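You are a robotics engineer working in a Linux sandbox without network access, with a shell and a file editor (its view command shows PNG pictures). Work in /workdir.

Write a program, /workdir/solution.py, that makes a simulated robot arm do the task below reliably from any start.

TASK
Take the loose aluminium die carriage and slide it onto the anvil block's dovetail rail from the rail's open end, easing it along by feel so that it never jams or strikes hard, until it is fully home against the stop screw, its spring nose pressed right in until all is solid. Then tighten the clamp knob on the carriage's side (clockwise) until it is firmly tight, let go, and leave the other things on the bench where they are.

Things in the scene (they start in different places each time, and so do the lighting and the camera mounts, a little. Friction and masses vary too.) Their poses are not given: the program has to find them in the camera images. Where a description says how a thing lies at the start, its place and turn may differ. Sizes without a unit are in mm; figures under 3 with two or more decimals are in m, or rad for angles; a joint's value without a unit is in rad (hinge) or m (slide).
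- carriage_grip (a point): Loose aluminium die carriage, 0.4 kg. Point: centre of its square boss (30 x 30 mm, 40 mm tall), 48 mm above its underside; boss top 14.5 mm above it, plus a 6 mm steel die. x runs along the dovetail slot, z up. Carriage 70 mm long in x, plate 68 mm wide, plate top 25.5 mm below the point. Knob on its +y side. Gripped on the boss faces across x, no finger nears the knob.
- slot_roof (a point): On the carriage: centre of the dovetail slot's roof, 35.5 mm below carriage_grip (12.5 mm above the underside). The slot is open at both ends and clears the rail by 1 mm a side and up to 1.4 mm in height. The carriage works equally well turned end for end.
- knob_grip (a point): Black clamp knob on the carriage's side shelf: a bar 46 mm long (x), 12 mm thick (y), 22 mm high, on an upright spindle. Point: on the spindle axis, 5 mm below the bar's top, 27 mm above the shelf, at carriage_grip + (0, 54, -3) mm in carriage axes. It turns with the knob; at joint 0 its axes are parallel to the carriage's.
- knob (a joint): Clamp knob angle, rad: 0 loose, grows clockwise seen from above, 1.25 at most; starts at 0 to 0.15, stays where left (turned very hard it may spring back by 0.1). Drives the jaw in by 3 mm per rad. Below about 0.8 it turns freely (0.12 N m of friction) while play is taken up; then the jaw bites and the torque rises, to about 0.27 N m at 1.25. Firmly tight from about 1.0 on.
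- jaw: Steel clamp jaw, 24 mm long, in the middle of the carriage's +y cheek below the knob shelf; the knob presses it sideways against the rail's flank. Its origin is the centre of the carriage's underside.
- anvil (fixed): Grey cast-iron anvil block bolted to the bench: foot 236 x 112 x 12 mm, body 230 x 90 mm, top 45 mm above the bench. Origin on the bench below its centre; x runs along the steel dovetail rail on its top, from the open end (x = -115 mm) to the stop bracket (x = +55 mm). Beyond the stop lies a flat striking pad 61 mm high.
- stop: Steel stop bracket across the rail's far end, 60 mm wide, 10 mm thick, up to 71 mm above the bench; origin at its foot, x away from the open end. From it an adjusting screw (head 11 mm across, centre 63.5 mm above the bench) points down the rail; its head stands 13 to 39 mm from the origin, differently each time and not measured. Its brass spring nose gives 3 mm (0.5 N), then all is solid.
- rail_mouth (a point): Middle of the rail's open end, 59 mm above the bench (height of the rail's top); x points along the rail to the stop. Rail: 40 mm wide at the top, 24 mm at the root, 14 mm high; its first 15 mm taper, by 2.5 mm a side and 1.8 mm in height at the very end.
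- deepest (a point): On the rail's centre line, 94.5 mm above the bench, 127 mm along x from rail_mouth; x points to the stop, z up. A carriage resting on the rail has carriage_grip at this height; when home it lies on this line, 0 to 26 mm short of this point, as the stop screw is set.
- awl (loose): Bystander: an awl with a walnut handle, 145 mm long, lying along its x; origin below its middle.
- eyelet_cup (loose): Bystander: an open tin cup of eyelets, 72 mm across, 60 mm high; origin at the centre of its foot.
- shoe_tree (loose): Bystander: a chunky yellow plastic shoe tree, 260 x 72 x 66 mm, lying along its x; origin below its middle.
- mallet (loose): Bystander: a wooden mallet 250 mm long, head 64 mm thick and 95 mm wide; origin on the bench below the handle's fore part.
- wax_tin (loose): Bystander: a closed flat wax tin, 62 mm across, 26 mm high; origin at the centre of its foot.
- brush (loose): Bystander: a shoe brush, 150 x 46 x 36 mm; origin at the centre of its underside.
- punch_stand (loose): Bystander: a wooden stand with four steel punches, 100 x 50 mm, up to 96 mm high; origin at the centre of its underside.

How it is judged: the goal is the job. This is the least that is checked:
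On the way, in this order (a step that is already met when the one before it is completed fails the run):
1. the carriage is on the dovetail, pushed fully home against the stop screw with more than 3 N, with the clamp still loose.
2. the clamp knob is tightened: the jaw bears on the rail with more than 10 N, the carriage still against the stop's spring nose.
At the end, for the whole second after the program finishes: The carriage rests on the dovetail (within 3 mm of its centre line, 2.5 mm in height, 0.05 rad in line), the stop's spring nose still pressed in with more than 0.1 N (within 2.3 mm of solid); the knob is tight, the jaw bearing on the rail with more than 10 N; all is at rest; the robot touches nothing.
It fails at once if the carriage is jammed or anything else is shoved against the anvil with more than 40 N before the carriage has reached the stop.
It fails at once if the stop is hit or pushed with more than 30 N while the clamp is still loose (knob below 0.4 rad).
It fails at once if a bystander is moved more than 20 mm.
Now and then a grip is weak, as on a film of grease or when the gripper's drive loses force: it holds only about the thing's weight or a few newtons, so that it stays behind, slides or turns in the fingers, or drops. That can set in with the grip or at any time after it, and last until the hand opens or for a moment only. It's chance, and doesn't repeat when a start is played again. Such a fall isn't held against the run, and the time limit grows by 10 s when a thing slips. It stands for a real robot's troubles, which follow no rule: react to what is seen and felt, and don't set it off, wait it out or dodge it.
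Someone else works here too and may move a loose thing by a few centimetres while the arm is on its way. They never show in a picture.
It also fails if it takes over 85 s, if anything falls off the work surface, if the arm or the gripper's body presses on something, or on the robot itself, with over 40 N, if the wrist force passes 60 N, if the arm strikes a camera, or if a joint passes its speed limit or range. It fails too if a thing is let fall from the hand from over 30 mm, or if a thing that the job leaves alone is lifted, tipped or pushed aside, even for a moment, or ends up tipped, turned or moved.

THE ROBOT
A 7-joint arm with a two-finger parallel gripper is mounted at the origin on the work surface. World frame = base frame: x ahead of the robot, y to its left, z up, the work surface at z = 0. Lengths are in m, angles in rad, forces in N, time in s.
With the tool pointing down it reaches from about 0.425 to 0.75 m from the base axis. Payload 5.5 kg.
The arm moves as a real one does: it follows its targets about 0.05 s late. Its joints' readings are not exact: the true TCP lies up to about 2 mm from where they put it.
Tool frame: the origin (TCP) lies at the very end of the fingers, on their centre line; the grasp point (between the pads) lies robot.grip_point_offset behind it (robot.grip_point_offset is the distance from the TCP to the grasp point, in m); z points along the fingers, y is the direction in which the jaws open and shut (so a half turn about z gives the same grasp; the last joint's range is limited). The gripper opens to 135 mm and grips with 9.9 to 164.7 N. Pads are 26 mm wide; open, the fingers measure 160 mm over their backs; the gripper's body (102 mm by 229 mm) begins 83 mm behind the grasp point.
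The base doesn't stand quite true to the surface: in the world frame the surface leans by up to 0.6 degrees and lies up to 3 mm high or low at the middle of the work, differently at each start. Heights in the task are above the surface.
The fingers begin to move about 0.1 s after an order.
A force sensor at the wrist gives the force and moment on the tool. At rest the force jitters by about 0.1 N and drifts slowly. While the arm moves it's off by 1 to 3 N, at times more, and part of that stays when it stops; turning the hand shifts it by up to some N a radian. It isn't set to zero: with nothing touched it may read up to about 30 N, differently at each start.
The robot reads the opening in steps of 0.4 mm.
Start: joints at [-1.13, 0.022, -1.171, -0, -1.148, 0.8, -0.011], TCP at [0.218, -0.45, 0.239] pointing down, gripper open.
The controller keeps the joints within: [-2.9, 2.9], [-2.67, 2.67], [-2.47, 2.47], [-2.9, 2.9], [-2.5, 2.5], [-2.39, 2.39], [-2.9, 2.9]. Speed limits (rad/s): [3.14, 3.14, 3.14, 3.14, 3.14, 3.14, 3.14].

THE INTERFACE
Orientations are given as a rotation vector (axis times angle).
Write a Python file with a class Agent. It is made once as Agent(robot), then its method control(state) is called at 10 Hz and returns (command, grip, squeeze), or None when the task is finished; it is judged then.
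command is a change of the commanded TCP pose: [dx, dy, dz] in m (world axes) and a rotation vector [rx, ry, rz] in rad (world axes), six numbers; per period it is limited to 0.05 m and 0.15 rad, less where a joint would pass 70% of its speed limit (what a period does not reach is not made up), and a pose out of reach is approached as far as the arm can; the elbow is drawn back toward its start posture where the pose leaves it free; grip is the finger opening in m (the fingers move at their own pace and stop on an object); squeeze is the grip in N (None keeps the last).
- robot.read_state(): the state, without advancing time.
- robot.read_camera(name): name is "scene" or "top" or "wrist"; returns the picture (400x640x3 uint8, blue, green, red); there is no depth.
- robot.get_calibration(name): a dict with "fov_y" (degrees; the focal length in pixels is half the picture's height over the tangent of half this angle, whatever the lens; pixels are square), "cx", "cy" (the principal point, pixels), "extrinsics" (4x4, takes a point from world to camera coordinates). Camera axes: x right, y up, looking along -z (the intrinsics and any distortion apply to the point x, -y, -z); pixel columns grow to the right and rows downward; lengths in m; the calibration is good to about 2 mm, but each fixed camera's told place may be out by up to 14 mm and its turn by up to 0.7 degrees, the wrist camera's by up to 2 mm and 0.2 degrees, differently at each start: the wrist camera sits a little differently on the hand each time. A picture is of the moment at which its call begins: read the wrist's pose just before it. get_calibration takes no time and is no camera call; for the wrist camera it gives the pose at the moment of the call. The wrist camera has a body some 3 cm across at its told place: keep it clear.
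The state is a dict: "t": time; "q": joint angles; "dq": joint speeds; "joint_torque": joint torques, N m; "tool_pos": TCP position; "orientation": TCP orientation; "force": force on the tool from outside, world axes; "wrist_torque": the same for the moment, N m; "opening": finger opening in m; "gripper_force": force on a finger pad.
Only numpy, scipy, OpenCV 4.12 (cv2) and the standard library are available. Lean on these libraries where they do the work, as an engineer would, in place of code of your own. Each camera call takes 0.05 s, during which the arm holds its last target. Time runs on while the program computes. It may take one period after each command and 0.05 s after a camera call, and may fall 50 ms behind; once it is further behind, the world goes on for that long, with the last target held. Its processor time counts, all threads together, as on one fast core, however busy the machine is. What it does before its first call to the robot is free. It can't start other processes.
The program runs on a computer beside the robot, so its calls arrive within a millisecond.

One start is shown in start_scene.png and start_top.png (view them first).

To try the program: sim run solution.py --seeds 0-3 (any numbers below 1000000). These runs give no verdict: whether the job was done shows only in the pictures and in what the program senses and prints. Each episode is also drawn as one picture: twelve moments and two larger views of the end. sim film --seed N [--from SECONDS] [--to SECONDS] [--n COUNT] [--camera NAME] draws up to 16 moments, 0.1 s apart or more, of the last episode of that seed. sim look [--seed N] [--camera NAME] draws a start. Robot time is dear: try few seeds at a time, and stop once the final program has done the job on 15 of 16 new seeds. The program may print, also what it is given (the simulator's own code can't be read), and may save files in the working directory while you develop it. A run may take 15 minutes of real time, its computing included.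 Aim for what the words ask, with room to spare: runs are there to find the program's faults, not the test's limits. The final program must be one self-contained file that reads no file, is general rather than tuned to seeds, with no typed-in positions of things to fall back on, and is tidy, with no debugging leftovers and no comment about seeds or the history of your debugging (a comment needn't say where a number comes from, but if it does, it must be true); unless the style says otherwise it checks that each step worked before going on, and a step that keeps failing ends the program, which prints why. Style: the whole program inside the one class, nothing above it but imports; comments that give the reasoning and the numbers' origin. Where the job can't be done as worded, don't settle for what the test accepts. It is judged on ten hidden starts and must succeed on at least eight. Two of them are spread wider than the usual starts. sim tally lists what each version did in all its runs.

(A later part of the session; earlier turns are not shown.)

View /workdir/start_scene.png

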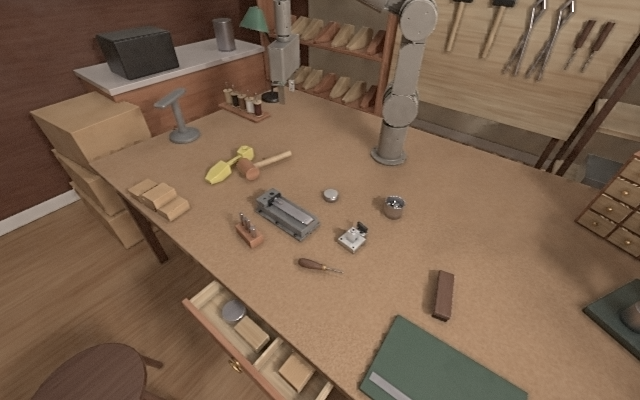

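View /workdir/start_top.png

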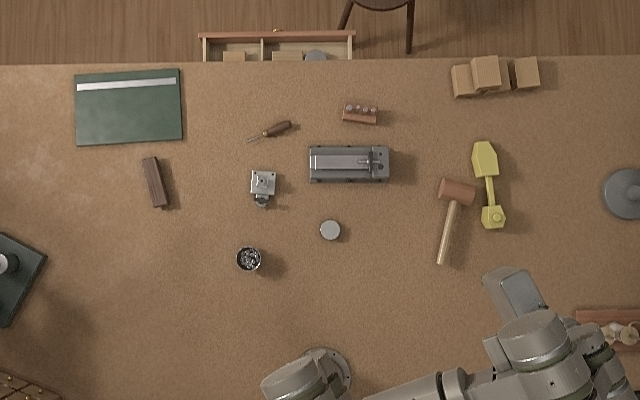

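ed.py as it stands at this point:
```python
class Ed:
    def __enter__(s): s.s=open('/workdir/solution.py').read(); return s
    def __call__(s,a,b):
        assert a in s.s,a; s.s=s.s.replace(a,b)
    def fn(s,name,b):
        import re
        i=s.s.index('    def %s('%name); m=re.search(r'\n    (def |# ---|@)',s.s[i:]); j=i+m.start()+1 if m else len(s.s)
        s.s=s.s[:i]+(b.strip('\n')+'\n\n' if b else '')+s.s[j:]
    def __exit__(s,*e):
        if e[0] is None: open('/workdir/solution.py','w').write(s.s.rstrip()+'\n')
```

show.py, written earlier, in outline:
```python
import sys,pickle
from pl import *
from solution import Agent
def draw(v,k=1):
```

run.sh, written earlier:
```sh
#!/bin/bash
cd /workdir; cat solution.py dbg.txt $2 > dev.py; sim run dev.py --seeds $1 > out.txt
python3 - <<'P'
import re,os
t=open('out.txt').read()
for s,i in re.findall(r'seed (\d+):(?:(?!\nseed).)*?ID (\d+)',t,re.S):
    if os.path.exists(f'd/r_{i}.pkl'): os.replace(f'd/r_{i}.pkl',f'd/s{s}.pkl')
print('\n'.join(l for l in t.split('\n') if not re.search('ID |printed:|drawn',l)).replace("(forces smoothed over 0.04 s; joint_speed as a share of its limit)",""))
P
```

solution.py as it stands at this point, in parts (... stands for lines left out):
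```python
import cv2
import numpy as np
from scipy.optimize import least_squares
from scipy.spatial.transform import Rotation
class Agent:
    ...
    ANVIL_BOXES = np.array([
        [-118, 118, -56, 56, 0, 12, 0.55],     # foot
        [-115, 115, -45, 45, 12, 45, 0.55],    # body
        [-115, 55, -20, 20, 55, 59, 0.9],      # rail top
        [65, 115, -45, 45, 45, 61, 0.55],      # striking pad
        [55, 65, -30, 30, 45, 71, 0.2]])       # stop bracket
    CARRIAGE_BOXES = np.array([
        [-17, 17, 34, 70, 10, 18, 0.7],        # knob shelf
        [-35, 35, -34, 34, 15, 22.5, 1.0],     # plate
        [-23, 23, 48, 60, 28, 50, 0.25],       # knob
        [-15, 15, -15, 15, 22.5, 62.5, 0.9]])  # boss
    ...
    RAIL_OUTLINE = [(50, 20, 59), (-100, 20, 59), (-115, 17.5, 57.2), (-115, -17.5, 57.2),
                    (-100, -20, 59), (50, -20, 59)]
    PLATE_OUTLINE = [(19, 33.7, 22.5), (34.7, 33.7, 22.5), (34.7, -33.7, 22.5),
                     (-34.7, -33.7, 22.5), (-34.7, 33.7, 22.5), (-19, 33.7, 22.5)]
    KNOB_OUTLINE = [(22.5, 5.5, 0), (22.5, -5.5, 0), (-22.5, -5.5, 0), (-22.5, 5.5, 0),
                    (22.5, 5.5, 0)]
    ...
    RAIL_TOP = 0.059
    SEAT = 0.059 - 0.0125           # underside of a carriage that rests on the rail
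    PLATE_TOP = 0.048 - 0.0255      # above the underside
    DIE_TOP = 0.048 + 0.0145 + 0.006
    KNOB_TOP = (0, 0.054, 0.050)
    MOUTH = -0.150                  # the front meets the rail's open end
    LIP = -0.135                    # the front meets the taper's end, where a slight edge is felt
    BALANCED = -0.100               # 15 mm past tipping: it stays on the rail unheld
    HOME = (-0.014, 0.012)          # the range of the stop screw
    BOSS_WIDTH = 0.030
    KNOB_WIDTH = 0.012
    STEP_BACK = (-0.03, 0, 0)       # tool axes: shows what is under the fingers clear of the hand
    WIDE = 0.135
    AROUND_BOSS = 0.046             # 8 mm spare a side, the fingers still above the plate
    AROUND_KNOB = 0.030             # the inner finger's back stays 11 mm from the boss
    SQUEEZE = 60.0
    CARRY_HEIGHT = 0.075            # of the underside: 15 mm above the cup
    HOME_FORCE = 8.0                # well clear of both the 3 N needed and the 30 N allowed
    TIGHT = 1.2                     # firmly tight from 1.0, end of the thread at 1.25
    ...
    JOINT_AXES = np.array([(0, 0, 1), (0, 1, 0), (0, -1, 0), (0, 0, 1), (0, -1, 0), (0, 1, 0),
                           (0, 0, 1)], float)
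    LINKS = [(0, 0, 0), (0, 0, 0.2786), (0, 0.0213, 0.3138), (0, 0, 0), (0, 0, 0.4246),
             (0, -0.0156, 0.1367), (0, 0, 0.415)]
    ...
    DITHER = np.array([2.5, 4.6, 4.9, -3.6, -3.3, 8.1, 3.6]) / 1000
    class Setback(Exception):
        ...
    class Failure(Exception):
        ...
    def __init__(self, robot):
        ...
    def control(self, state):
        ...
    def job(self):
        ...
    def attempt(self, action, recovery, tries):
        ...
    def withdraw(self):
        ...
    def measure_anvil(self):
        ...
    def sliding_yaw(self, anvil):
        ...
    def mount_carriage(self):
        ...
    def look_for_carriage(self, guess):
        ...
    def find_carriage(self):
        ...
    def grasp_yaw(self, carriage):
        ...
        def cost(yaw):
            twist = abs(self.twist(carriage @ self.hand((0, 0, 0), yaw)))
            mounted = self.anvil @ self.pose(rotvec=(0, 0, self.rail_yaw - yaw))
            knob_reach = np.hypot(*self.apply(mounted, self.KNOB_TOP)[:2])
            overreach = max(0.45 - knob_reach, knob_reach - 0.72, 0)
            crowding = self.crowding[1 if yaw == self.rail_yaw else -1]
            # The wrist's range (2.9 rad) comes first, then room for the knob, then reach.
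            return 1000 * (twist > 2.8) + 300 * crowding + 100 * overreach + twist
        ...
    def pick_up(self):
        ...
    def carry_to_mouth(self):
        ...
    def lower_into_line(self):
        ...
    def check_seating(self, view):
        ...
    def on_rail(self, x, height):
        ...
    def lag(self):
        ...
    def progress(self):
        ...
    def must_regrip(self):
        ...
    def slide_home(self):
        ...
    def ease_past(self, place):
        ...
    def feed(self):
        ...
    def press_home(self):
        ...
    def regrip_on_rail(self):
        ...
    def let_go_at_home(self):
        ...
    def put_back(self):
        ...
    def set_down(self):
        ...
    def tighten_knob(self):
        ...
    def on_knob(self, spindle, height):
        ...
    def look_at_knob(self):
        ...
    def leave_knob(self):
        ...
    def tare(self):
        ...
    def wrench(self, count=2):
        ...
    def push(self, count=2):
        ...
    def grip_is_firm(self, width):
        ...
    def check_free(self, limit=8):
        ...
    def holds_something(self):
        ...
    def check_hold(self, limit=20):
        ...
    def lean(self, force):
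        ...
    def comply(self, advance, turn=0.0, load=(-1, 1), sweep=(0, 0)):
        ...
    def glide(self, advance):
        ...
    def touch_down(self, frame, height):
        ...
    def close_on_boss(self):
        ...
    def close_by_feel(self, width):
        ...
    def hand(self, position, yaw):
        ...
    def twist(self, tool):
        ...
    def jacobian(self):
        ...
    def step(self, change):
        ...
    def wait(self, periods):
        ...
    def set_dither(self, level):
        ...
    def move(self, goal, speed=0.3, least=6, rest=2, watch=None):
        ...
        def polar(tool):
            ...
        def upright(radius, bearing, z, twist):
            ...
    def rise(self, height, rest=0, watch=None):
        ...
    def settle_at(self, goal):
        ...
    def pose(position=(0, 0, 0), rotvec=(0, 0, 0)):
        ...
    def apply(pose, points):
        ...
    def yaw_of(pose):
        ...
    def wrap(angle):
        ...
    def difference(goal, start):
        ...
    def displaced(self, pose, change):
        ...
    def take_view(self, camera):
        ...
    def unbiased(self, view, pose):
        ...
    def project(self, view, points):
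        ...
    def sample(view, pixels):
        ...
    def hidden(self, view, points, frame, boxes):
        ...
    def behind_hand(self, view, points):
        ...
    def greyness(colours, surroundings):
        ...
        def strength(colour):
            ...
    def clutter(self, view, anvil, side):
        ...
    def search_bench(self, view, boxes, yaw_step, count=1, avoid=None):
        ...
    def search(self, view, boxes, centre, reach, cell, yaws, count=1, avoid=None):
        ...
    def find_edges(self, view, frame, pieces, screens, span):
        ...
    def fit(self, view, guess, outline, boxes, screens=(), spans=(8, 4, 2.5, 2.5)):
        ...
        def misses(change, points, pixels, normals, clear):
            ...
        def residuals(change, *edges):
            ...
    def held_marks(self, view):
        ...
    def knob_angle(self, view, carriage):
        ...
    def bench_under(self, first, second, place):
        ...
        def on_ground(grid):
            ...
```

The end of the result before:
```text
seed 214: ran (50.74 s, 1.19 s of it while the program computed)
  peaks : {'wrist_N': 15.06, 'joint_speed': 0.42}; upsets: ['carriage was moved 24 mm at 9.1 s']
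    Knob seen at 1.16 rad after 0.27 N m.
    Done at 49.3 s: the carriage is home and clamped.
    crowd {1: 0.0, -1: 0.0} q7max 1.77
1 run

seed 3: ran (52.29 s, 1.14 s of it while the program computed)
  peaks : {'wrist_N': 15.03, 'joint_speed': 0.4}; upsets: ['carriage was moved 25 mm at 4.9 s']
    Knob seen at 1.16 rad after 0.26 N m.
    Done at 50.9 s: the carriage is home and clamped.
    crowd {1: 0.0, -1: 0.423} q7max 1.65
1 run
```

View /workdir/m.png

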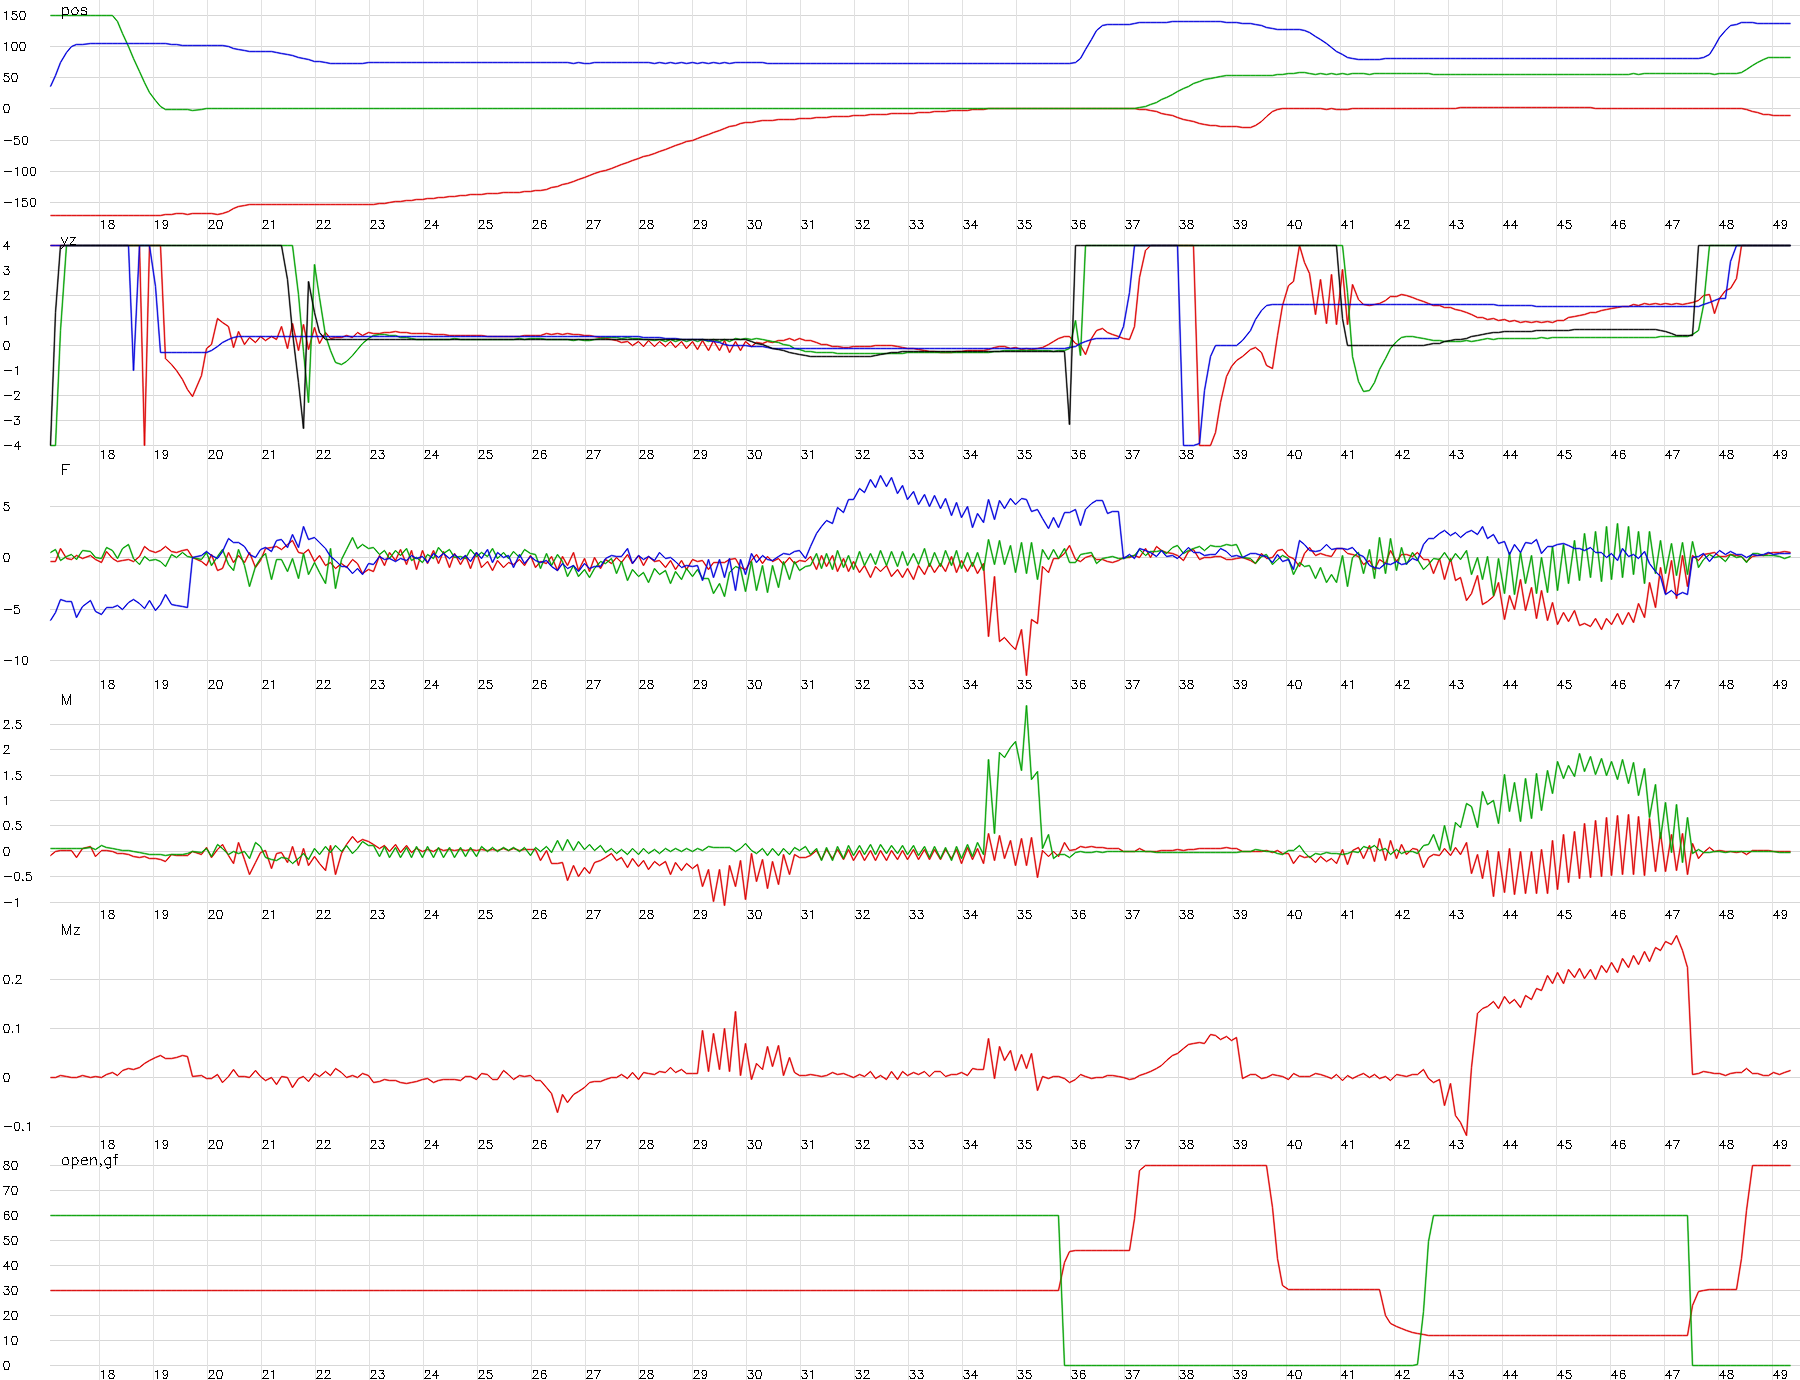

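```bash
cd /workdir; python3 - <<'E'
from ed import *
with Ed() as e:
    e("twist = abs(self.twist(carriage @ self.hand((0, 0, 0), yaw)))","twist = self.twist(carriage @ self.hand((0, 0, 0), yaw))\n            turning = abs(twist - self.twist(self.tool)) + abs(twist)   # there and back")
    e("1000 * (twist > 2.8) + 300 * crowding + 100 * overreach + twist","1000 * (abs(twist) > 2.8) + 600 * crowding + 200 * overreach + turning")
E
sim run solution.py --seeds 5000-5007 | sed 's/(forces smoothed.*limit)//' | grep -v printed
```

```bash
cd /workdir; sim run solution.py --seeds 5008-5015 | sed 's/(forces smoothed.*limit)//' | grep -v printed
```

```text
seed 5000: ran (50.8 s, 1.15 s of it while the program computed)
  peaks : {'wrist_N': 12.65, 'joint_speed': 0.42}; upsets: ['carriage was moved 32 mm at 4.7 s']
    Knob seen at 1.07 rad after 0.26 N m.
    Done at 49.5 s: the carriage is home and clamped.
seed 5001: ran (48.41 s, 1.16 s of it while the program computed)
  peaks : {'wrist_N': 14.11, 'joint_speed': 0.41}
    Knob seen at 1.15 rad after 0.27 N m.
    Done at 47.1 s: the carriage is home and clamped.
seed 5002: ran (51.24 s, 1.19 s of it while the program computed)
  peaks : {'wrist_N': 14.36, 'joint_speed': 0.4}; upsets: ['carriage was moved 31 mm at 9.5 s']
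    Knob seen at 1.16 rad after 0.28 N m.
    Done at 49.9 s: the carriage is home and clamped.
seed 5003: ran (51.33 s, 1.18 s of it while the program computed)
  peaks : {'wrist_N': 14.73, 'joint_speed': 0.4}; upsets: ['carriage was moved 25 mm at 9.8 s']
    Knob seen at 1.15 rad after 0.27 N m.
    Done at 50.0 s: the carriage is home and clamped.
seed 5004: ran (51.23 s, 1.18 s of it while the program computed)
  peaks : {'wrist_N': 19.79, 'joint_speed': 0.4}
    Knob seen at 1.15 rad after 0.26 N m.
    Done at 49.9 s: the carriage is home and clamped.
seed 5005: ran (48.86 s, 1.11 s of it while the program computed)
  peaks : {'wrist_N': 15.02, 'joint_speed': 0.41}
    Knob seen at 1.14 rad after 0.26 N m.
    Done at 47.5 s: the carriage is home and clamped.
seed 5006: ran (51.32 s, 1.17 s of it while the program computed)
  peaks : {'wrist_N': 14.56, 'joint_speed': 0.4}
    Knob seen at 1.15 rad after 0.27 N m.
    Done at 50.0 s: the carriage is home and clamped.
seed 5007: ran (50.33 s, 1.18 s of it while the program computed)
  peaks : {'wrist_N': 14.5, 'joint_speed': 0.41}
    Knob seen at 1.14 rad after 0.24 N m.
    Done at 49.0 s: the carriage is home and clamped.
seed 5000 drawn, picture: /workdir/pics/film_82_5000.png
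seed 5001 drawn, picture: /workdir/pics/film_82_5001.png
seed 5002 drawn, picture: /workdir/pics/film_82_5002.png
seed 5003 drawn, picture: /workdir/pics/film_82_5003.png
seed 5004 drawn, picture: /workdir/pics/film_82_5004.png
seed 5005 drawn, picture: /workdir/pics/film_82_5005.png
seed 5006 drawn, picture: /workdir/pics/film_82_5006.png
seed 5007 drawn, picture: /workdir/pics/film_82_5007.png
8 run
```

```text
seed 5008: ran (51.73 s, 1.18 s of it while the program computed)
  peaks : {'wrist_N': 15.43, 'joint_speed': 0.39}
    Knob seen at 1.15 rad after 0.30 N m.
    Done at 50.4 s: the carriage is home and clamped.
seed 5009: ran (49.69 s, 1.14 s of it while the program computed)
  peaks : {'wrist_N': 17.28, 'joint_speed': 0.41}; upsets: ['carriage was moved 29 mm at 9.8 s']
    Knob seen at 1.16 rad after 0.26 N m.
    Done at 48.3 s: the carriage is home and clamped.
seed 5010: ran (50.09 s, 1.14 s of it while the program computed)
  peaks : {'wrist_N': 13.87, 'joint_speed': 0.4}; upsets: ['carriage was moved 34 mm at 9.6 s']
    Knob seen at 1.15 rad after 0.25 N m.
    Done at 48.7 s: the carriage is home and clamped.
seed 5011: ran (50.8 s, 1.15 s of it while the program computed)
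  peaks : {'wrist_N': 15.82, 'joint_speed': 0.41}
    Knob seen at 1.16 rad after 0.26 N m.
    Done at 49.5 s: the carriage is home and clamped.
seed 5012: ran (52.02 s, 1.17 s of it while the program computed)
  peaks : {'wrist_N': 12.92, 'joint_speed': 0.4}
    Knob seen at 1.14 rad after 0.26 N m.
    Done at 50.7 s: the carriage is home and clamped.
seed 5013: ran (49.34 s, 1.09 s of it while the program computed)
  peaks : {'wrist_N': 13.98, 'joint_speed': 0.4}; upsets: ['carriage was moved 25 mm at 6.3 s']
    Knob seen at 1.15 rad after 0.27 N m.
    Done at 48.0 s: the carriage is home and clamped.
seed 5014: stopped at 105.01 s: out of time (105.01 s, 2.42 s of it while the program computed)
  peaks : {'wrist_N': 20.48, 'joint_speed': 0.42}
    Setback at 17.8 s: the carriage has shifted in the fingers.
    The carriage caught at 35.6 s; easing it past.
    The carriage caught at 40.2 s; easing it past.
    The carriage caught at 40.4 s; easing it past.
    Setback at 49.4 s: the carriage stays caught on the rail.
    Setback at 66.6 s: the carriage has shifted in the fingers.
seed 5015: ran (48.28 s, 1.13 s of it while the program computed)
  peaks : {'wrist_N': 12.06, 'joint_speed': 0.39}; upsets: ['carriage was moved 31 mm at 9.7 s']
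    Knob seen at 1.16 rad after 0.26 N m.
    Done at 46.9 s: the carriage is home and clamped.
seed 5008 drawn, picture: /workdir/pics/film_90_5008.png
seed 5009 drawn, picture: /workdir/pics/film_90_5009.png
seed 5010 drawn, picture: /workdir/pics/film_90_5010.png
seed 5011 drawn, picture: /workdir/pics/film_90_5011.png
seed 5012 drawn, picture: /workdir/pics/film_90_5012.png
seed 5013 drawn, picture: /workdir/pics/film_90_5013.png
seed 5014 drawn, picture: /workdir/pics/film_90_5014.png
seed 5015 drawn, picture: /workdir/pics/film_90_5015.png
8 run
```

View /workdir/pics/film_82_5000.png

```bash
cd /workdir; a=$(sim film --seed 5014 --from 29 --to 51 --n 12 --camera wrist | cut -d' ' -f2); b=$(sim film --seed 5014 --from 62 --to 105 --n 12 --camera wrist| cut -d' ' -f2); F=""; for s in 5000 5001 5002 5003 5004 5005 5006 5007 5008 5009 5010 5011 5012 5013 5015; do F="$F $(sim film --seed $s --from 45 --n 4 --camera wrist | cut -d' ' -f2)"; done; python3 - $a $b $F <<'E'
import sys,cv2,numpy as np
from show import grid
I=[cv2.imread(f) for f in sys.argv[1:]]
cv2.imwrite('m.png',cv2.resize(np.vstack(I[:2]),None,fx=1.4,fy=1.4));print(I[2].shape)
cv2.imwrite('v.png',cv2.resize(grid([i[:,-i.shape[1]//4:] for i in I[2:]],4),None,fx=1.5,fy=1.5))
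E
sim tally | tail -8
```

View /workdir/m.png

View /workdir/v.png

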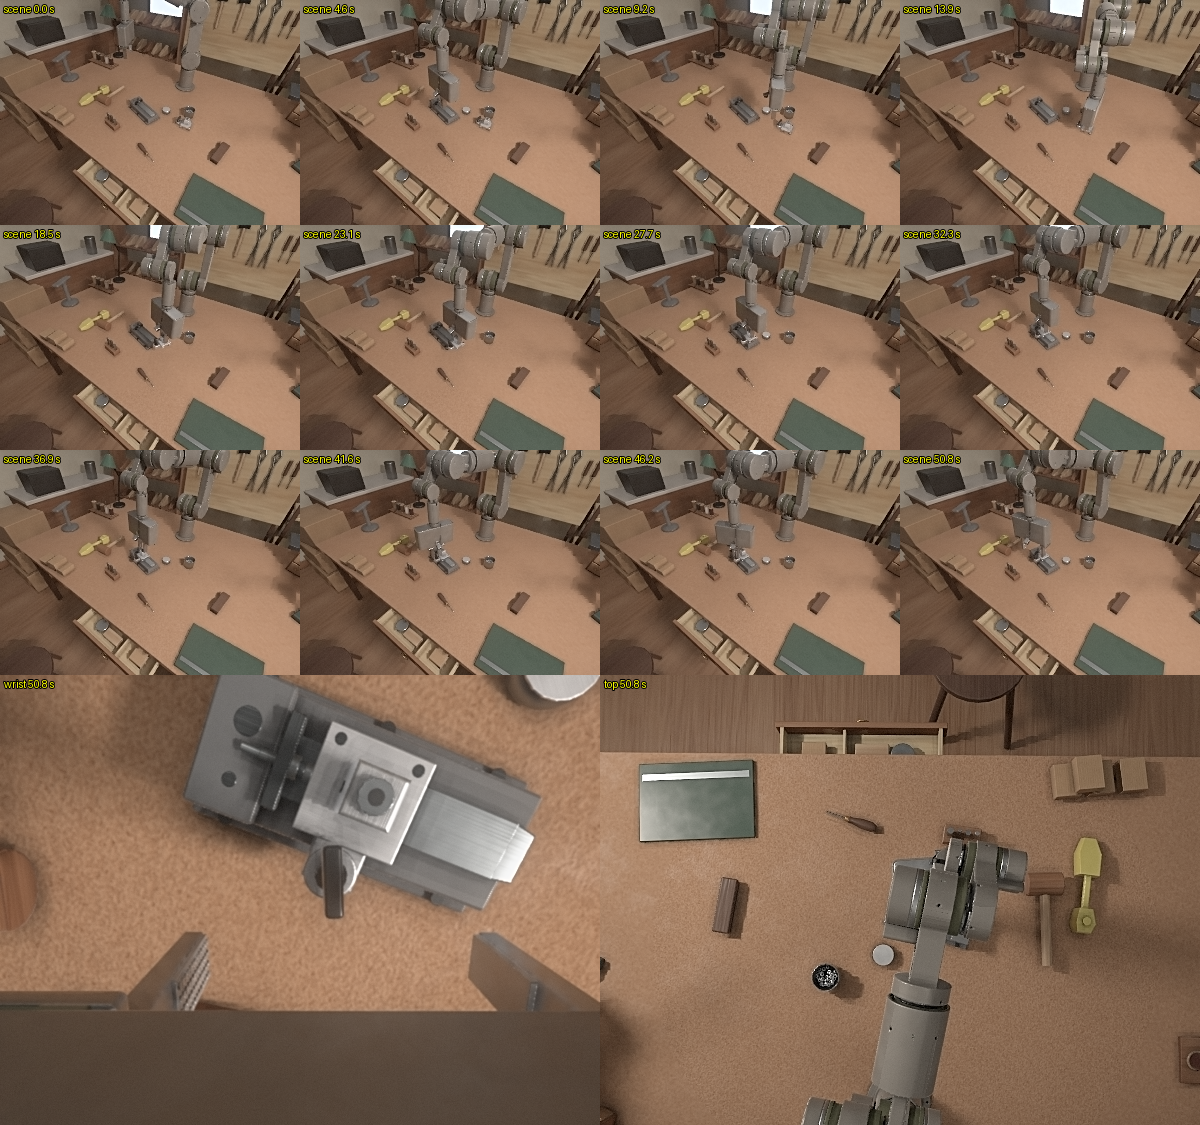

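```text
(900, 1200, 3)
version 8, dev.py: 2 runs, on seeds 1-2; peak wrist force 16 N, highest fall 0 mm, largest shift of a thing to be left alone 0 mm
version 9, dev.py: 8 runs, on seeds 3-10; peak wrist force 18 N, highest fall 0 mm, largest shift of a thing to be left alone 0 mm
version 10, dev.py: 8 runs, on seeds 1-6,8-9; peak wrist force 63 N, highest fall 49 mm, largest shift of a thing to be left alone 0 mm
version 11, dev.py: 5 runs, on seeds 1-5; peak wrist force 18 N, highest fall 52 mm, largest shift of a thing to be left alone 0 mm
version 12, p5.py: 30 runs, on seeds 200-229; peak wrist force 0 N, highest fall 0 mm, largest shift of a thing to be left alone 0 mm
version 13, dev.py: 8 runs, on seeds 208-215; peak wrist force 25 N, highest fall 2 mm, largest shift of a thing to be left alone 0 mm
version 14, dev.py: 2 runs, on seeds 3,214; peak wrist force 15 N, highest fall 0 mm, largest shift of a thing to be left alone 0 mm
version 15, solution.py as it stands: 16 runs, on seeds 5000-5015; peak wrist force 20 N, highest fall 1 mm, largest shift of a thing to be left alone 0 mm
```

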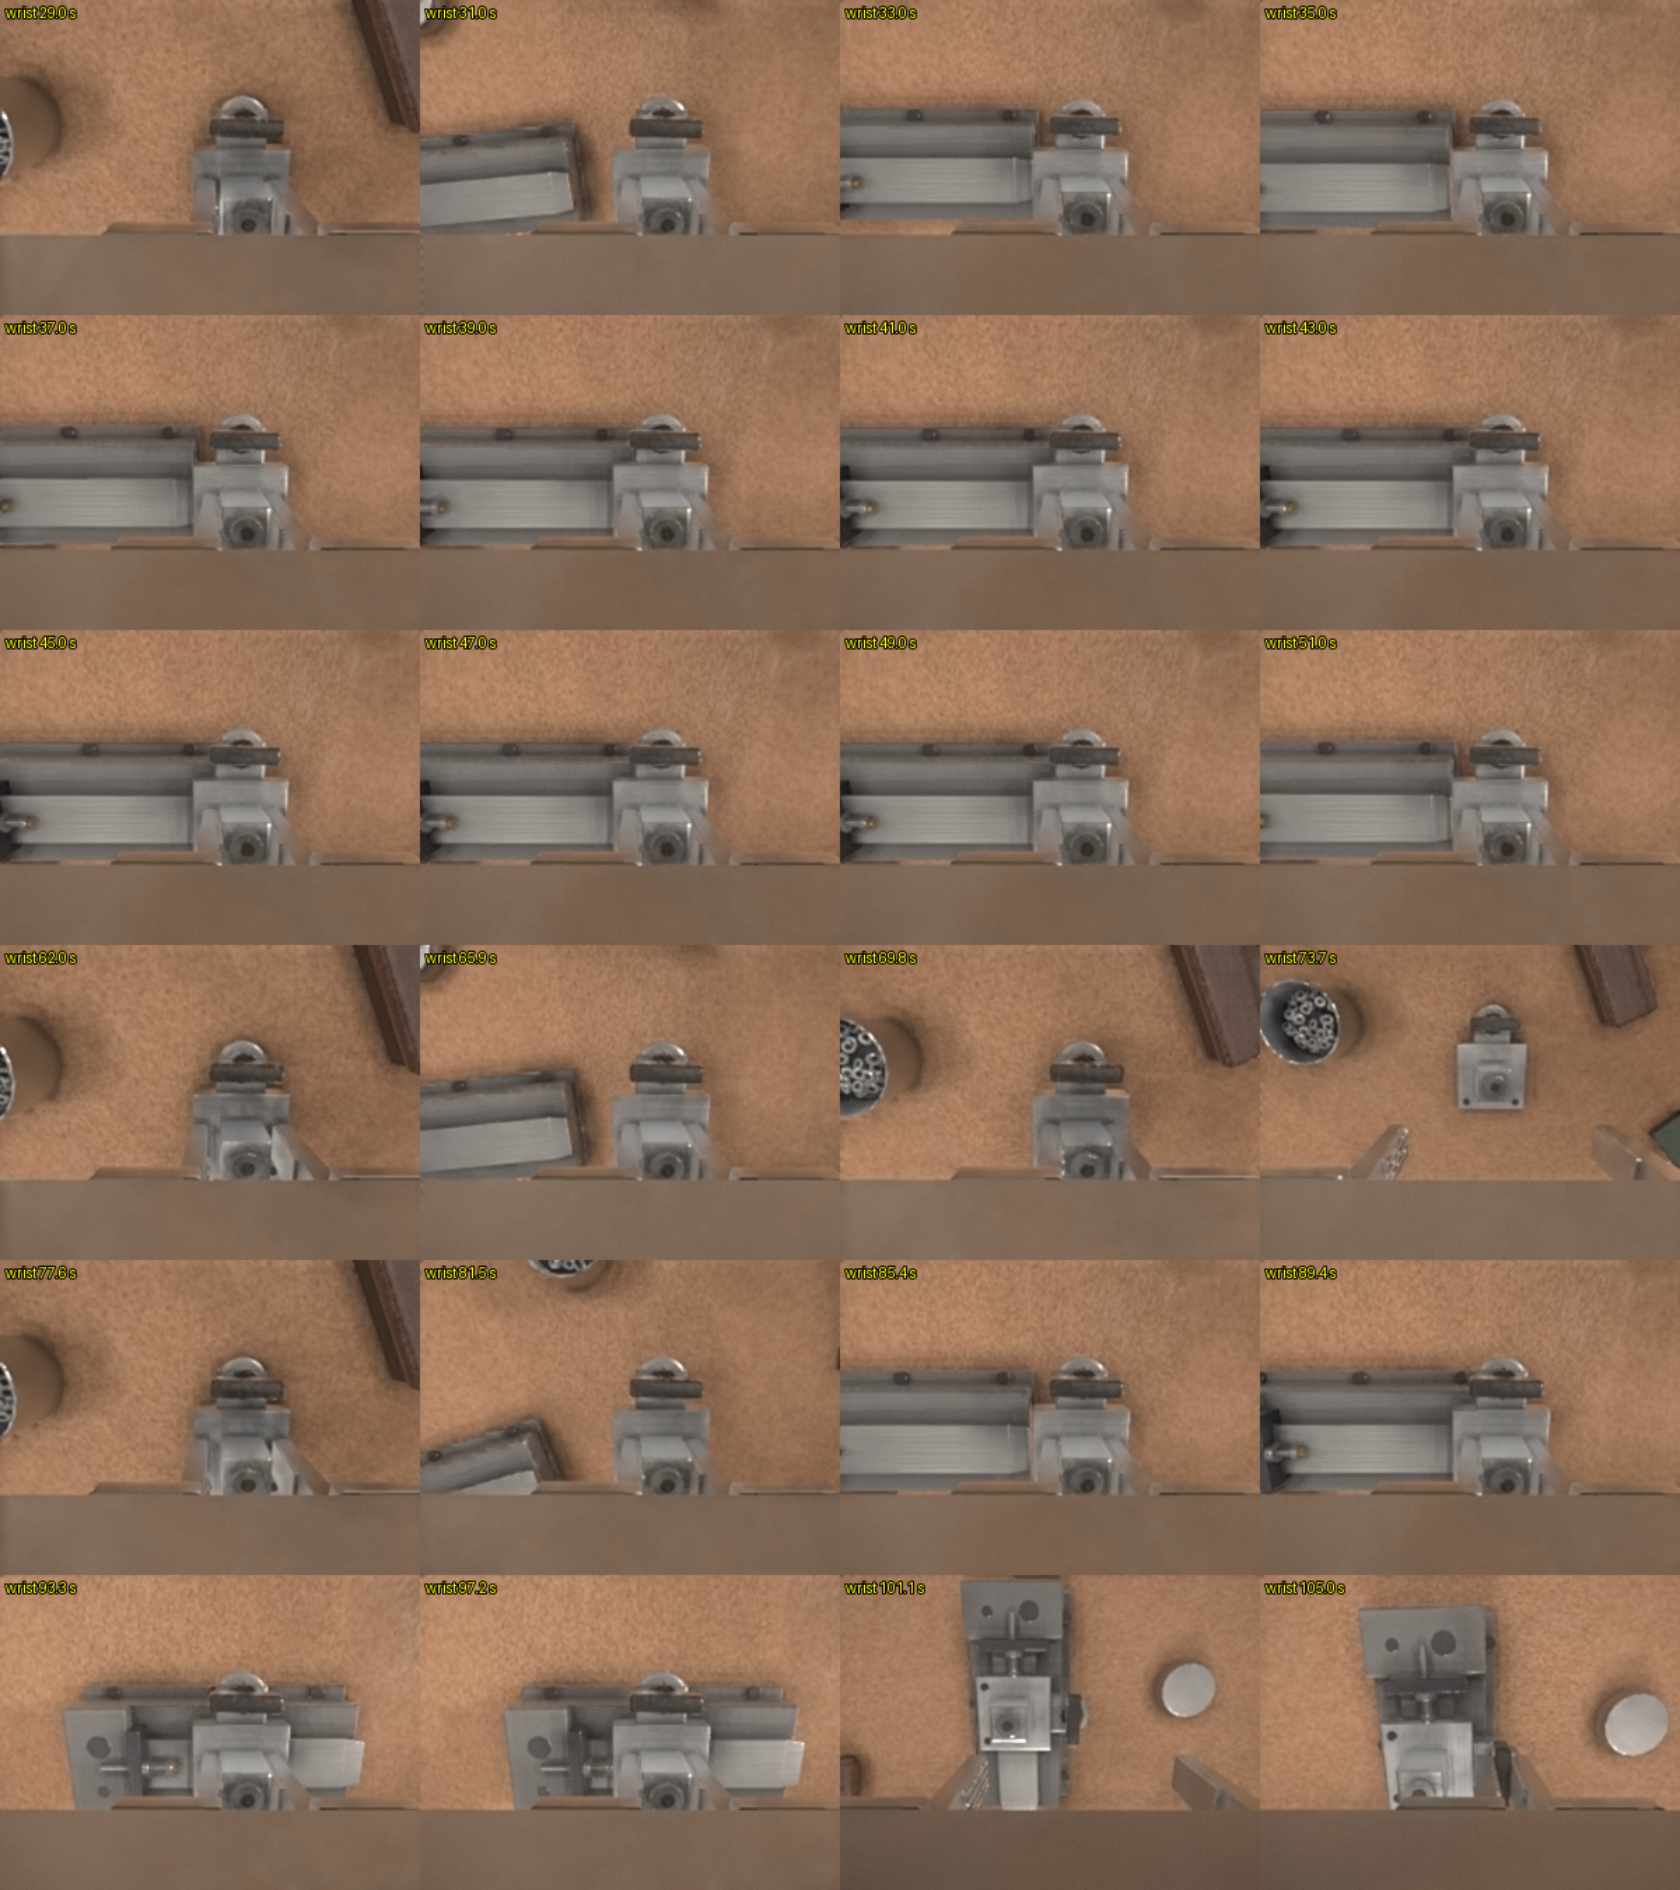

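```text
read_image /workdir/v.png failed: ret.returncode=1, ret.stderr=b'convert: the picture is 1800x5400 pixels; each side may be at most 4096\n'
```

```bash
cd /workdir; python3 - <<'E'
import glob,cv2
from show import grid
F=sorted(glob.glob('pics/film_*_50[01]?.png'),key=lambda f:f[-8:])
cv2.imwrite('v.png',cv2.resize(grid([cv2.imread(f)[675:1015,:600] for f in F],4),None,fx=.8,fy=.8))
E
mkdir -p dev_files; mv p[0-5].* t?.py tk?.py v.py dev.py *.txt inj.py ed.py pl.py show.py run.sh d m*.png v[0-9].png dev_files/; rm -rf __pycache__; ls; grep -nE "seed|open\(|pickle|debug" solution.py; awk 'length>100' solution.py; wc -l solution.py
```

View /workdir/v.png

```text
dev_files
pics
solution.py
start_scene.png
start_top.png
v.png
981 solution.py
mv: cannot stat 'p2.txt': No such file or directory
mv: cannot stat 'p3.txt': No such file or directory
mv: cannot stat 'p4.txt': No such file or directory
```

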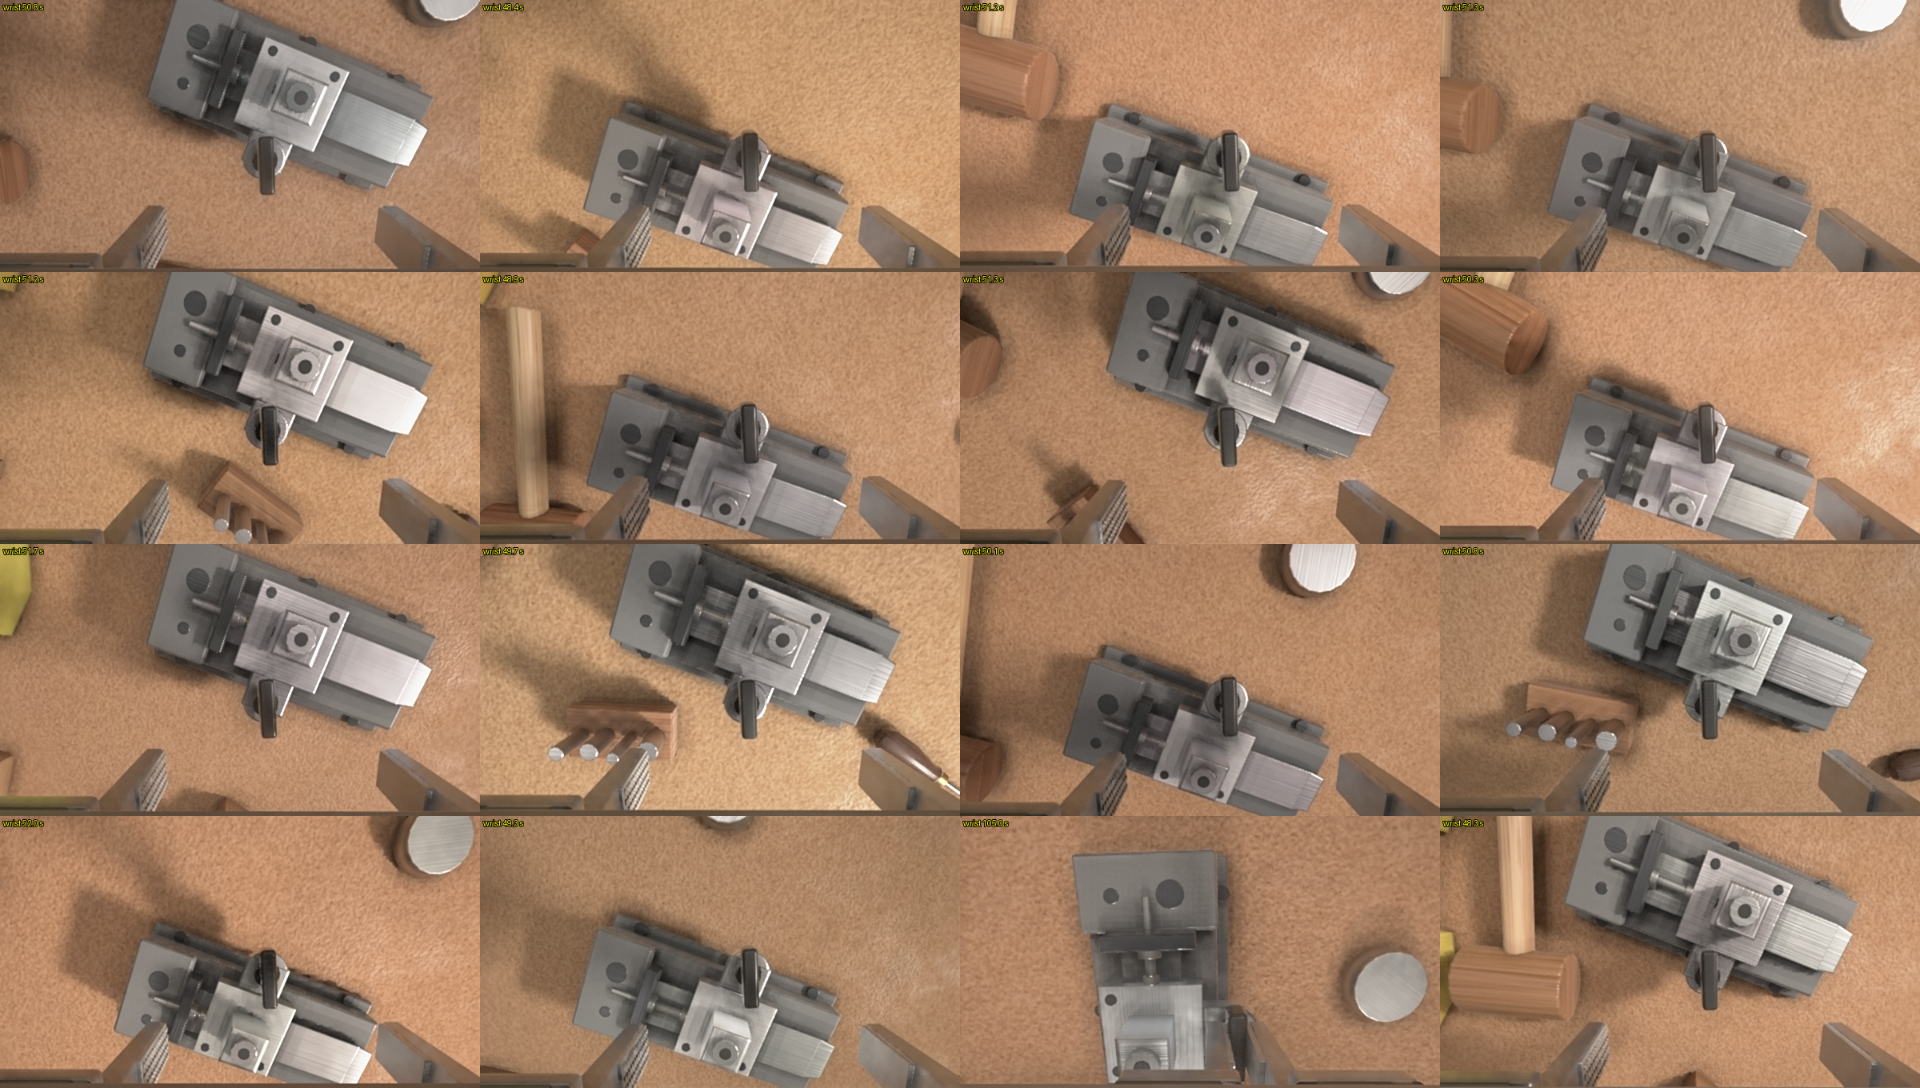

